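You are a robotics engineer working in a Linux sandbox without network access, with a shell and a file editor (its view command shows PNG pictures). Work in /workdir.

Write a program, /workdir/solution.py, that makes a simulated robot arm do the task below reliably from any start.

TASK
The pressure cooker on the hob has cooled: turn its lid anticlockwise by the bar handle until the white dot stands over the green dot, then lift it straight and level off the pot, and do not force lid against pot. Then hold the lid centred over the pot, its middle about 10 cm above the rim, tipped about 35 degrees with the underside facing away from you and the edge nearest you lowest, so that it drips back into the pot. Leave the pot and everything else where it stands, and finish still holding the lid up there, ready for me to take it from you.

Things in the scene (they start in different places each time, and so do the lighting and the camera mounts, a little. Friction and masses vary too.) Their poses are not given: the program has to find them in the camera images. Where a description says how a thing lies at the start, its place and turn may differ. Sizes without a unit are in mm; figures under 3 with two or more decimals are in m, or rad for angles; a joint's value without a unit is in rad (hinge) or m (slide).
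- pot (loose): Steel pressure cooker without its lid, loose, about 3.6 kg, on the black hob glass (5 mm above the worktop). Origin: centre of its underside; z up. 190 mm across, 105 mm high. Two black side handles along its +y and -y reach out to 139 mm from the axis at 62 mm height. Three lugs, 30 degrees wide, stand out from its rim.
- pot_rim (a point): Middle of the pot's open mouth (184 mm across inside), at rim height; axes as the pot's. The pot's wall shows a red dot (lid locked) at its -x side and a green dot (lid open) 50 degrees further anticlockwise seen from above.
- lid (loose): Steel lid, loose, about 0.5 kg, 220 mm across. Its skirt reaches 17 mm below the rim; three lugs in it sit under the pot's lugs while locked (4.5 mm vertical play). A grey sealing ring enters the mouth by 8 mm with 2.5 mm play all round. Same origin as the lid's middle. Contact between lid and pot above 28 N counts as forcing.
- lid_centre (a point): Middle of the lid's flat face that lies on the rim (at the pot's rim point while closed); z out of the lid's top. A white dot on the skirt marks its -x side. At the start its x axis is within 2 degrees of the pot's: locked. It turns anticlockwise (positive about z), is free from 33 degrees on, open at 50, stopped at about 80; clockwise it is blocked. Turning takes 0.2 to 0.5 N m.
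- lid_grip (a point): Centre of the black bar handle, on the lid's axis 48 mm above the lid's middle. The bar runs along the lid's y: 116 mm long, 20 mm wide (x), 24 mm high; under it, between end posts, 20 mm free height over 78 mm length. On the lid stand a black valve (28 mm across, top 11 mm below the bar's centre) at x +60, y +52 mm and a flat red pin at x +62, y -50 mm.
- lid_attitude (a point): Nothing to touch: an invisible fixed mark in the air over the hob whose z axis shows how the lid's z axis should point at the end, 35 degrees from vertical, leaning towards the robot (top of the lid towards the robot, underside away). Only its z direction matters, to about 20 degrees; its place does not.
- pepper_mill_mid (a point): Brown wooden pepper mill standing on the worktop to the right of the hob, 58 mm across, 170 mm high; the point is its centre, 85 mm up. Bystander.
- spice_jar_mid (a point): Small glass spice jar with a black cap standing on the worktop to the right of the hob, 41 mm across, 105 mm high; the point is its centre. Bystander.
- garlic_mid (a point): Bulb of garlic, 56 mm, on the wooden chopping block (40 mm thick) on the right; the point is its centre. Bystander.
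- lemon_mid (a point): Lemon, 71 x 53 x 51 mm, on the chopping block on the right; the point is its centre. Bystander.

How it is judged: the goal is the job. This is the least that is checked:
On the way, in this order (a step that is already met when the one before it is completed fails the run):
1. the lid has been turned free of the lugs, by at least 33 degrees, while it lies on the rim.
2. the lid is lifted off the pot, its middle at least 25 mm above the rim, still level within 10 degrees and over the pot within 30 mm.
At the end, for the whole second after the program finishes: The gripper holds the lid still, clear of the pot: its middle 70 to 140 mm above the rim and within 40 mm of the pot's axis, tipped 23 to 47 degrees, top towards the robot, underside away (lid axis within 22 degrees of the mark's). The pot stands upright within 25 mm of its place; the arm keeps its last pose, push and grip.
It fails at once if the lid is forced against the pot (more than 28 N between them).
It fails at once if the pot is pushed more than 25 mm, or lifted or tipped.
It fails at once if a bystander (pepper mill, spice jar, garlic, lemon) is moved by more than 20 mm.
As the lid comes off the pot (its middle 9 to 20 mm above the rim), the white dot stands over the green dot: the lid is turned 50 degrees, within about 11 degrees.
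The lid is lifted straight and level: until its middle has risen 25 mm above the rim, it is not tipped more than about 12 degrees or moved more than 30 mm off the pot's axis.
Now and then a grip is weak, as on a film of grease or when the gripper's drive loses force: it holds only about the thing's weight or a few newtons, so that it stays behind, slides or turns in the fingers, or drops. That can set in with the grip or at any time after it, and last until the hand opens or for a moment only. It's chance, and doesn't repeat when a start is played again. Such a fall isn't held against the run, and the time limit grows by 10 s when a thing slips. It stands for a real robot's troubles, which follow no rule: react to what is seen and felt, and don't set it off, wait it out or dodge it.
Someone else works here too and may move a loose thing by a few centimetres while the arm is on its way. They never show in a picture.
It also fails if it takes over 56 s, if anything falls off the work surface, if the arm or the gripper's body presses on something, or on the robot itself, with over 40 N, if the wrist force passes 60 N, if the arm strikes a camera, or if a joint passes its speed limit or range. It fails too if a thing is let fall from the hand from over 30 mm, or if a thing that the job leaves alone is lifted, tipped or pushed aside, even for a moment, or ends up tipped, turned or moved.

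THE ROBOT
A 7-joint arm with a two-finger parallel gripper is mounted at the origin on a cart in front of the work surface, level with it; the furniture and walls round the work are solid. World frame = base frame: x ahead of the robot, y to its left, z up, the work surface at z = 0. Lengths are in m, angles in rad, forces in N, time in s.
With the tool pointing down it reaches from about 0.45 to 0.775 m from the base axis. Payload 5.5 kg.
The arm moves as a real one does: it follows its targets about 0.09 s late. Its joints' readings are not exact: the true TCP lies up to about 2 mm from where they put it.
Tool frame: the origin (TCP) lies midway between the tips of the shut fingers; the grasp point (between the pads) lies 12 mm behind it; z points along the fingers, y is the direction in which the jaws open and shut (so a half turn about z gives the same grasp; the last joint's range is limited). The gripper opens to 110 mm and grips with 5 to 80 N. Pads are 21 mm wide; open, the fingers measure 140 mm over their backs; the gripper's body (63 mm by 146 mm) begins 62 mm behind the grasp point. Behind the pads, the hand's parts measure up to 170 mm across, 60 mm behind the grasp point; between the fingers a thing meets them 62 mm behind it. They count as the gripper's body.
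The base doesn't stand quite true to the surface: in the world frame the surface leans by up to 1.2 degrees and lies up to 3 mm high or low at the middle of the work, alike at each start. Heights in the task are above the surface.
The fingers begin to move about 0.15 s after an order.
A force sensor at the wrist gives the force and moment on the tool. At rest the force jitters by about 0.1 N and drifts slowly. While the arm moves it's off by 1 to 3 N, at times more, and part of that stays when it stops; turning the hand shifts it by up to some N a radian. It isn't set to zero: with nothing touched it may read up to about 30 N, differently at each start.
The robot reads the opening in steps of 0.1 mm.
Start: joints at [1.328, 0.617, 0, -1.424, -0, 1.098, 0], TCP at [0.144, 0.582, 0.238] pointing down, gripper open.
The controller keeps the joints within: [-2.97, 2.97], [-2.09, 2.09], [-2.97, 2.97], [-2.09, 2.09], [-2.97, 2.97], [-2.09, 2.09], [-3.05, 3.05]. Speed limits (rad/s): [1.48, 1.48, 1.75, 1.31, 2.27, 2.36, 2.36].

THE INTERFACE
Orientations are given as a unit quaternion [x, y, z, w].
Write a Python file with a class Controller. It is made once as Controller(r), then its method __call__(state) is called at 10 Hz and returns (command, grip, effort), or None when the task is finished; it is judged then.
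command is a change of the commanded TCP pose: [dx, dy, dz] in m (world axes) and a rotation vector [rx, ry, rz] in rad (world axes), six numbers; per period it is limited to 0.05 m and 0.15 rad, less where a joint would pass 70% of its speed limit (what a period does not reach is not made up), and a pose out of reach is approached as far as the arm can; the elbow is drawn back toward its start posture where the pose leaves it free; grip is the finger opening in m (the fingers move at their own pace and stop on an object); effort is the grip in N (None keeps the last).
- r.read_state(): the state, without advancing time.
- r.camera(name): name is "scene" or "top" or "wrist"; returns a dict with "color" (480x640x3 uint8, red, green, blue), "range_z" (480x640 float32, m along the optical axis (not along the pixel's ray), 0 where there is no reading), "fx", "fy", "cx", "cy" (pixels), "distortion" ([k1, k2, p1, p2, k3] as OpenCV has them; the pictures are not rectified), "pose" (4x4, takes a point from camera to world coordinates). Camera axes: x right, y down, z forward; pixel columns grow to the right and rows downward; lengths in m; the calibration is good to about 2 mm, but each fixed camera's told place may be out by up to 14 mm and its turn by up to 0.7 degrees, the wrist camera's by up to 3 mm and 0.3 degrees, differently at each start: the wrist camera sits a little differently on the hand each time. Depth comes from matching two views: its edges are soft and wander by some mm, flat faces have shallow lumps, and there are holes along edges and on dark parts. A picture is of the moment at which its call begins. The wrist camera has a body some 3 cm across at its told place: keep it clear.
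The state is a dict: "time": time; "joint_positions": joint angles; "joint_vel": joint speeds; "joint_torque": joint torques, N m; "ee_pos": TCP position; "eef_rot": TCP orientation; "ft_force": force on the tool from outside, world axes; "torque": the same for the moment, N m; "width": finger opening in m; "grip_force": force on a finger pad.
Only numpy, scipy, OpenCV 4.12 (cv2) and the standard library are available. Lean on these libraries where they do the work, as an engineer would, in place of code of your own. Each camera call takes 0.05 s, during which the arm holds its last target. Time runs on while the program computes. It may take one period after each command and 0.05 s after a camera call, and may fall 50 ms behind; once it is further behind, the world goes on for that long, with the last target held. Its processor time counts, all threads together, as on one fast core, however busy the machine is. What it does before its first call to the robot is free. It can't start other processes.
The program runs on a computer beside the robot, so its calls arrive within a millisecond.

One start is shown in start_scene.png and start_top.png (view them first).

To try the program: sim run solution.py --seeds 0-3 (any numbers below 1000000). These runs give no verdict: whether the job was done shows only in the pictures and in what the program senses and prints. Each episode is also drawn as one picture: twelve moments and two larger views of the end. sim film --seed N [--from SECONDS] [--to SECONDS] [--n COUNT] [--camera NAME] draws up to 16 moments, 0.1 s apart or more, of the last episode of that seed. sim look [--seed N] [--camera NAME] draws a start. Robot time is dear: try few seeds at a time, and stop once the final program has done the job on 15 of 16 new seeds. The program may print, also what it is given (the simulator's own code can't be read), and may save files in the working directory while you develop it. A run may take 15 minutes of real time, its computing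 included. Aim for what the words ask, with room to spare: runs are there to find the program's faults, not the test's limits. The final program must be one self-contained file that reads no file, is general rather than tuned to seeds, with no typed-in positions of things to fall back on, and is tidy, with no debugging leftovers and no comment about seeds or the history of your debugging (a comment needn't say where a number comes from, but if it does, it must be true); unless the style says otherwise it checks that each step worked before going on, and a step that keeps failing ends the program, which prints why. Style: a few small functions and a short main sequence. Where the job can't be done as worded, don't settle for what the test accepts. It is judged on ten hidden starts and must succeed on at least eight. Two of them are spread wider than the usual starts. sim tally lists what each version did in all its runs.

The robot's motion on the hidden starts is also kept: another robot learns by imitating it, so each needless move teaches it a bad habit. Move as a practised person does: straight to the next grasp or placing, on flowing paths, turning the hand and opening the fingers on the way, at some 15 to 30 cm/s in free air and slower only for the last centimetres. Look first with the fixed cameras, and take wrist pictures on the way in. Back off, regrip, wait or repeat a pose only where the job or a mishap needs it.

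View /workdir/start_scene.png

View /workdir/start_top.png

```bash
cd /workdir; ls -la; sim --help; sim run --help; sim look --help; sim film --help; python3 -c "import matplotlib, scipy, cv2; print(1)"; nproc
```

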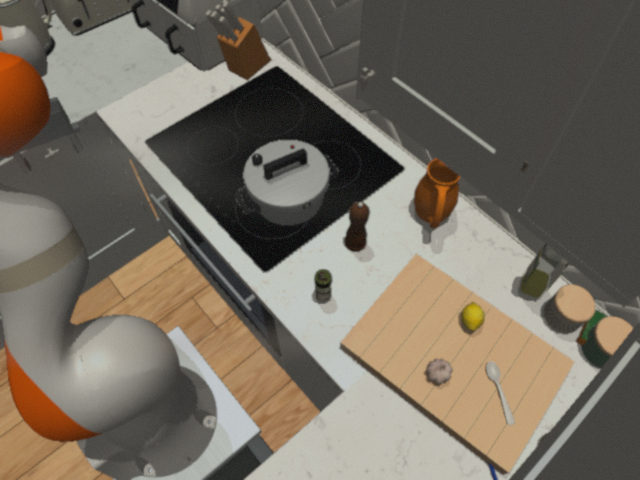

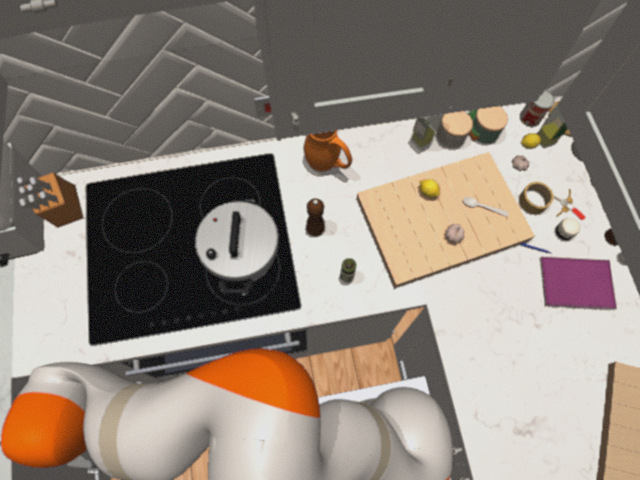

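```text
total 992
drwxr-xr-x  3 agent agent   4096 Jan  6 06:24 .
drwxr-xr-x 23 root  root    4096 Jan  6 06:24 ..
drwxr-xr-x  2 agent agent   4096 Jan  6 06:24 pics
-rw-r--r--  1 agent agent 483707 Jan  1  1970 start_scene.png
-rw-r--r--  1 agent agent 513586 Jan  1  1970 start_top.png
usage: sim [-h] {run,look,film,tally} ...

positional arguments:
  {run,look,film,tally}

options:
  -h, --help            show this help message and exit
usage: sim run [-h] [--seeds SEEDS] [--film] program

positional arguments:
  program

options:
  -h, --help     show this help message and exit
  --seeds SEEDS
  --film
usage: sim look [-h] [--seed SEED] [--camera CAMERA]

options:
  -h, --help       show this help message and exit
  --seed SEED
  --camera CAMERA
usage: sim film [-h] [--seed SEED] [--from START] [--to STOP] [--n N]
                [--camera CAMERA]

options:
  -h, --help       show this help message and exit
  --seed SEED
  --from START
  --to STOP
  --n N
  --camera CAMERA
4
Traceback (most recent call last):
  File "<string>", line 1, in <module>
    import matplotlib, scipy, cv2; print(1)
    ^^^^^^^^^^^^^^^^^^^^^^^^^^^^^
ModuleNotFoundError: No module named 'matplotlib'
```

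```bash
cd /workdir; mkdir -p dev; cat > dev/probe.py <<'E'
import numpy as np, pickle, os, glob
class Controller:
    def __init__(s,r): s.r=r
    def __call__(s,st):
        d={n:s.r.camera(n) for n in ("scene","top","wrist")}; d['st']=st
        k=len(glob.glob('/workdir/dev/p_*.pkl'))
        pickle.dump(d,open('/workdir/dev/p_%d_%d.pkl'%(k,os.getpid()),'wb'))
        np.set_printoptions(precision=4,suppress=True)
        print(st)
        for n in ("scene","top","wrist"): print(n,{k:v for k,v in d[n].items() if k not in('color','range_z')})
        return None
E
sim run dev/probe.py --seeds 0-0; ls dev pics; sim tally
```

```bash
cd /workdir; for s in 1 2 3 4 5 6; do sim look --seed $s --camera top; done; sim look --seed 0 --camera wrist; ls pics
```

```text
seed 0: ran (1.45 s)
  peaks (forces smoothed over 0.04 s; joint_speed as a share of its limit): {'wrist_N': 0.03, 'joint_speed': 0.0}
  printed:
    {'time': 0.0, 'joint_positions': array([ 1.328 ,  0.6173,  0.    , -1.4244,  0.    ,  1.0983,  0.    ]), 'joint_vel': array([-0.0035, -0.0015, -0.0028,  0.0002,  0.0014,  0.0058,  0.0005]), 'joint_torque': array([ -0.2581, -59.6971,  -0.5355,  24.9109,  -0.6445,  -0.0462,
             0.0311]), 'ee_pos': array([0.1443, 0.5824, 0.2375]), 'eef_rot': array([-0.6163,  0.7875,  0.0005,  0.0006]), 'ft_force': array([  3.7865,   7.2202, -12.0903]), 'torque': array([ 0.3018, -0.0308,  0.0744]), 'grip_force': 0.0, 'width': 0.11052300000000001}
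    scene {'fx': 513.4435729966875, 'fy': 513.4435729966875, 'cx': 325.1893405270266, 'cy': 233.62728003858314, 'distortion': array([-0.0951,  0.    ,  0.    ,  0.    ,  0.    ]), 'pose': array([[ 0.7035, -0.6171,  0.3525,  0.1101],
           [-0.7103, -0.5949,  0.3763, -0.3935],
           [-0.0225, -0.5152, -0.8568,  1.1535],
           [ 0.    ,  0.    ,  0.    ,  1.    ]])}
    top {'fx': 510.78531222575475, 'fy': 510.78531222575475, 'cx': 316.6917208704386, 'cy': 239.3303991056296, 'distortion': array([-0.0846,  0.    ,  0.    ,  0.    ,  0.    ]), 'pose': array([[-0.1879, -0.9052,  0.3812,  0.0578],
           [-0.9821,  0.1676, -0.0861,  0.1876],
           [ 0.0141, -0.3905, -0.9205,  1.3561],
           [ 0.    ,  0.    ,  0.    ,  1.    ]])}
    wrist {'fx': 411.2376359958672, 'fy': 411.2376359958672, 'cx': 324.1506471812846, 'cy': 242.62058790397927, 'distortion': array([-0.0702,  0.    ,  0.    ,  0.    ,  0.    ]), 'pose': array([[ 0.9705, -0.2317, -0.066 ,  0.1575],
           [-0.2409, -0.9337, -0.2648,  0.6515],
           [-0.0002,  0.2729, -0.962 ,  0.3755],
           [ 0.    ,  0.    ,  0.    ,  1.    ]])}
1 run
dev:
p_0_859.pkl
probe.py

pics:
version 1, dev/probe.py: 1 runs, on seeds 0; peak wrist force 0 N, highest fall 0 mm, largest shift of a thing to be left alone 0 mm
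The program as it stands hasn't run.
```

```text
picture: /workdir/pics/look_1.png
picture: /workdir/pics/look_2.png
picture: /workdir/pics/look_3.png
picture: /workdir/pics/look_4.png
picture: /workdir/pics/look_5.png
picture: /workdir/pics/look_6.png
picture: /workdir/pics/look_7.png
look_1.png
look_2.png
look_3.png
look_4.png
look_5.png
look_6.png
look_7.png
```

```bash
cd /workdir; python3 -c "
import cv2,numpy as np
im=[cv2.imread('pics/look_%d.png'%i) for i in range(1,8)]
print([i.shape for i in im])
im=[cv2.resize(i,(640,480)) for i in im]
cv2.imwrite('dev/m.png',np.vstack([np.hstack(im[:3]),np.hstack(im[3:6])]))
import pickle,glob
d=pickle.load(open(glob.glob('dev/p_0*')[0],'rb'))
rows=[]
for n in ('scene','top','wrist'):
    c=d[n]; z=c['range_z']
    zz=cv2.applyColorMap(np.clip((z-np.percentile(z[z>0],2))/(np.percentile(z[z>0],70)-np.percentile(z[z>0],2))*255,0,255).astype('uint8'),cv2.COLORMAP_JET); zz[z==0]=0
    rows.append(np.vstack([c['color'][...,::-1],zz]))
cv2.imwrite('dev/m2.png',np.hstack(rows))
"
```

View /workdir/dev/m.png

View /workdir/dev/m2.png

```text
[(480, 640, 3), (480, 640, 3), (480, 640, 3), (480, 640, 3), (480, 640, 3), (480, 640, 3), (480, 640, 3)]
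```

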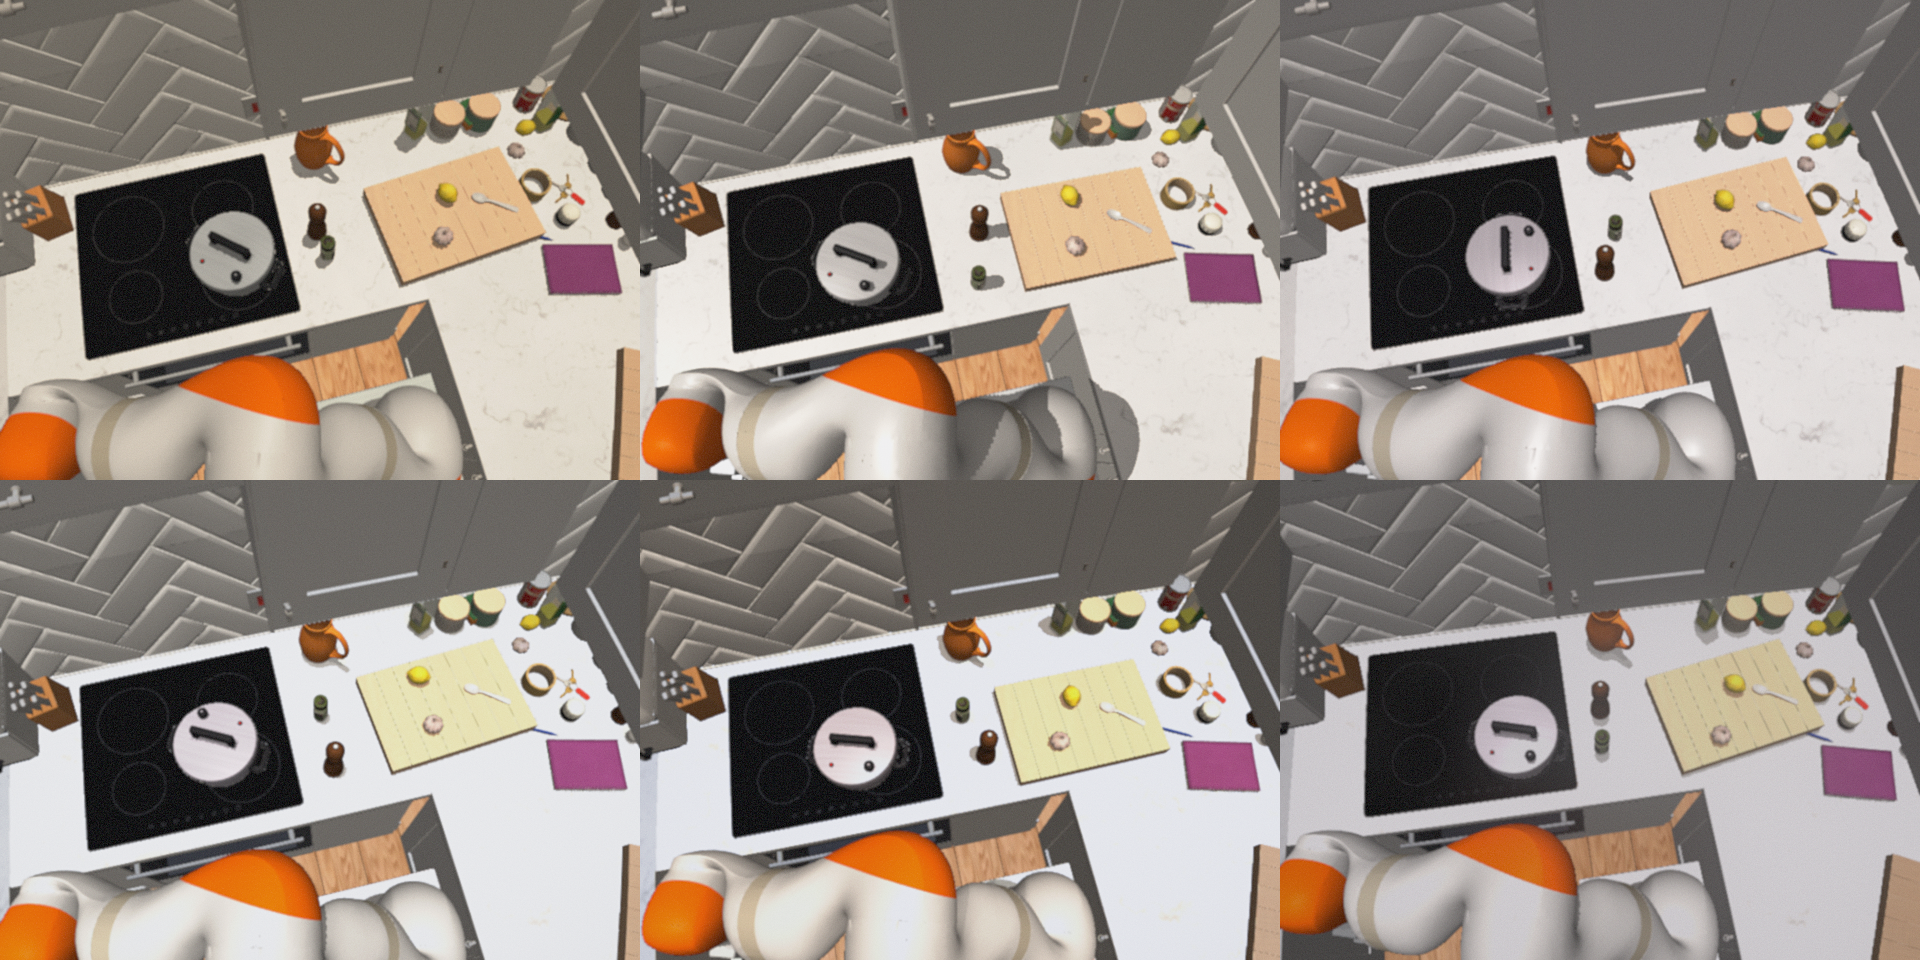

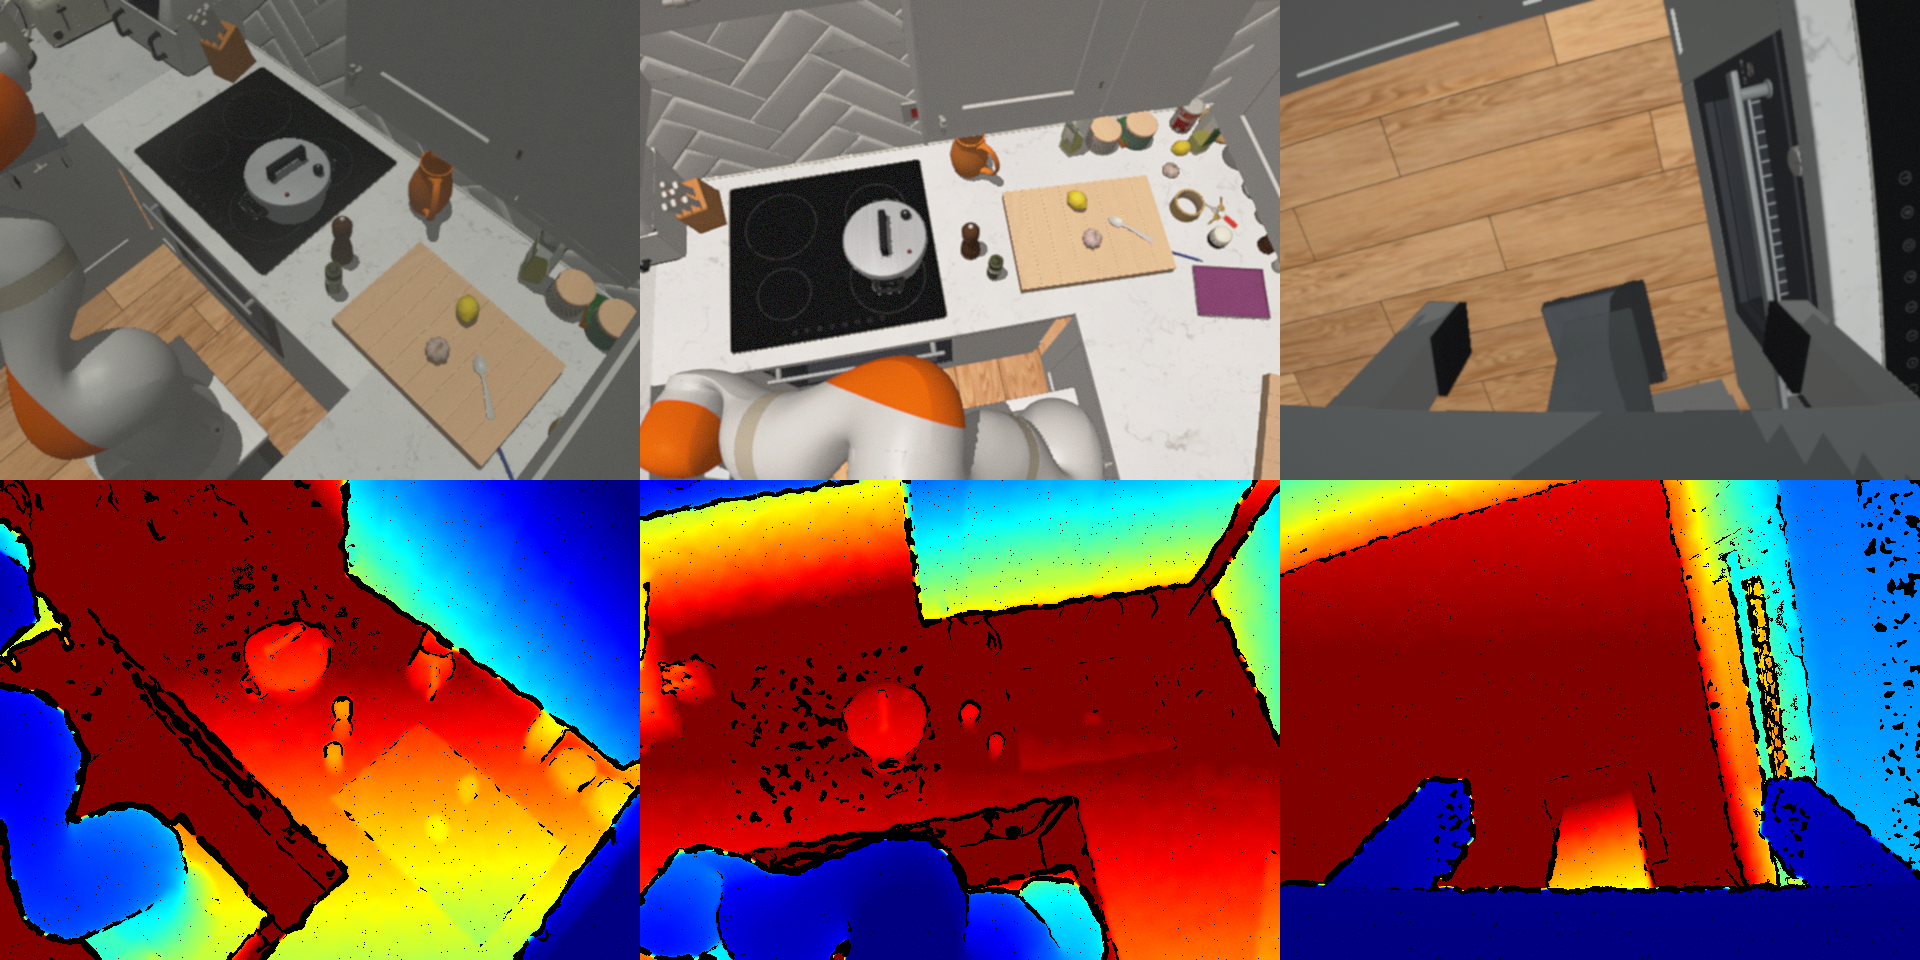

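```bash
cd /workdir; cat > dev/geo.py <<'E'
import cv2,numpy as np,pickle,glob
from scipy.spatial.transform import Rotation as R
np.set_printoptions(precision=4,suppress=True)
def cloud(c):
    u,v=np.meshgrid(np.arange(640.),np.arange(480.))
    K=np.array([[c['fx'],0,c['cx']],[0,c['fy'],c['cy']],[0,0,1]])
    n=cv2.undistortPoints(np.stack([u,v],-1).reshape(-1,1,2),K,c['distortion']).reshape(480,640,2)
    P=np.dstack([n,np.ones((480,640))])*c['range_z'][...,None]
    return P@c['pose'][:3,:3].T+c['pose'][:3,3]
if __name__=='__main__':
    d=pickle.load(open(glob.glob('dev/p_0*')[0],'rb'))
    st=d['st'];Rt=R.from_quat(st['eef_rot']).as_matrix()
    print(Rt, Rt.T@(d['wrist']['pose'][:3,3]-st['ee_pos']), Rt.T@d['wrist']['pose'][:3,:3],sep='\n')
    out=[]
    for n in('top','scene'):
        P=cloud(d[n]);ok=d[n]['range_z']>0;p=P[ok];col=d[n]['color'][ok]
        o=np.argsort(p[:,2]);p=p[o];col=col[o]
        i=((1.2-p[:,0])/.004).astype(int);j=((1.0-p[:,1])/.004).astype(int)
        m=(i>=0)&(i<350)&(j>=0)&(j<450)
        H=np.zeros((350,450,3),'uint8');C=H.copy()
        H[i[m],j[m]]=cv2.applyColorMap(np.clip((p[m,2]+.05)/.6*255,0,255).astype('uint8')[:,None],cv2.COLORMAP_JET)[:,0];C[i[m],j[m]]=col[m][:,::-1]
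        out.append(np.hstack([H,C]))
        q=p[(p[:,2]>.09)&(p[:,2]<.18)&(p[:,0]>.35)&(p[:,0]<.8)&(p[:,1]>.05)&(p[:,1]<.5)]
        print(n,np.percentile(q,[1,25,50,75,99],axis=0))
        q=p[(p[:,2]>.3)&(p[:,0]>.45)&(p[:,1]>-.2)&(p[:,1]<.6)]
        for y in np.arange(-.2,.6,.05):
            w=q[(q[:,1]>y)&(q[:,1]<y+.05)]
            if len(w):print(round(y,2),np.percentile(w[:,0],[1,50]),np.percentile(w[:,2],[1,99]))
    cv2.imwrite('dev/m.png',cv2.resize(np.vstack(out),None,fx=2,fy=2))
E
python3 dev/geo.py
```

View /workdir/dev/m.png

```text
[[-0.2404 -0.9707  0.0004]
 [-0.9707  0.2404  0.0016]
 [-0.0016  0.     -1.    ]]
[-0.0704  0.0037 -0.1379]
[[ 0.0005  0.9616  0.2745]
 [-1.      0.0004  0.0004]
 [ 0.0002 -0.2745  0.9616]]
top [[0.5079 0.0571 0.0943]
 [0.5573 0.2114 0.1206]
 [0.5982 0.2533 0.125 ]
 [0.6417 0.2984 0.129 ]
 [0.7149 0.3572 0.1724]]
-0.2 [0.6715 0.68  ] [0.4235 0.7576]
-0.15 [0.6748 0.6851] [0.424 0.761]
-0.1 [0.6742 0.6862] [0.432  0.7663]
-0.05 [0.6729 0.6862] [0.435  0.7745]
-0.0 [0.6765 0.6873] [0.4397 0.7805]
0.05 [0.6586 0.6811] [0.4311 0.7919]
0.1 [0.6769 0.6839] [0.3124 0.7994]
0.15 [0.9537 0.9602] [0.3031 0.5653]
0.2 [0.9179 0.9608] [0.304  0.6099]
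0.25 [0.6836 0.9637] [0.3059 0.8277]
0.3 [0.6813 0.9639] [0.3029 0.8372]
0.35 [0.6816 0.9623] [0.3041 0.8467]
0.4 [0.653  0.9615] [0.3051 0.8838]
0.45 [0.6611 0.9614] [0.3047 0.8809]
0.5 [0.6846 0.9663] [0.305  0.8617]
0.55 [0.942  0.9658] [0.3045 0.5793]
scene [[0.498  0.1569 0.0941]
 [0.5453 0.2041 0.1179]
 [0.5836 0.247  0.1228]
 [0.6265 0.2784 0.1274]
 [0.7025 0.3632 0.1677]]
-0.2 [0.6681 0.6779] [0.4343 0.7804]
-0.15 [0.6709 0.6816] [0.4244 0.7514]
-0.1 [0.668  0.6807] [0.4276 0.7274]
-0.05 [0.6693 0.6815] [0.4286 0.7039]
-0.0 [0.6687 0.6795] [0.4238 0.6792]
0.05 [0.6449 0.6735] [0.4272 0.6647]
0.1 [0.6543 0.6751] [0.4166 0.6402]
0.15 [0.6978 0.7004] [0.4837 0.6063]
0.2 [0.7514 0.7745] [0.5119 0.56  ]
0.25 [0.8009 0.8199] [0.4691 0.5071]
0.3 [0.8501 0.8758] [0.4142 0.4623]
0.35 [0.8976 0.9283] [0.3004 0.4074]
0.4 [0.9375 0.9541] [0.3007 0.3689]
0.45 [0.9561 0.9605] [0.3009 0.3432]
0.5 [0.9604 0.9644] [0.3002 0.3172]
```

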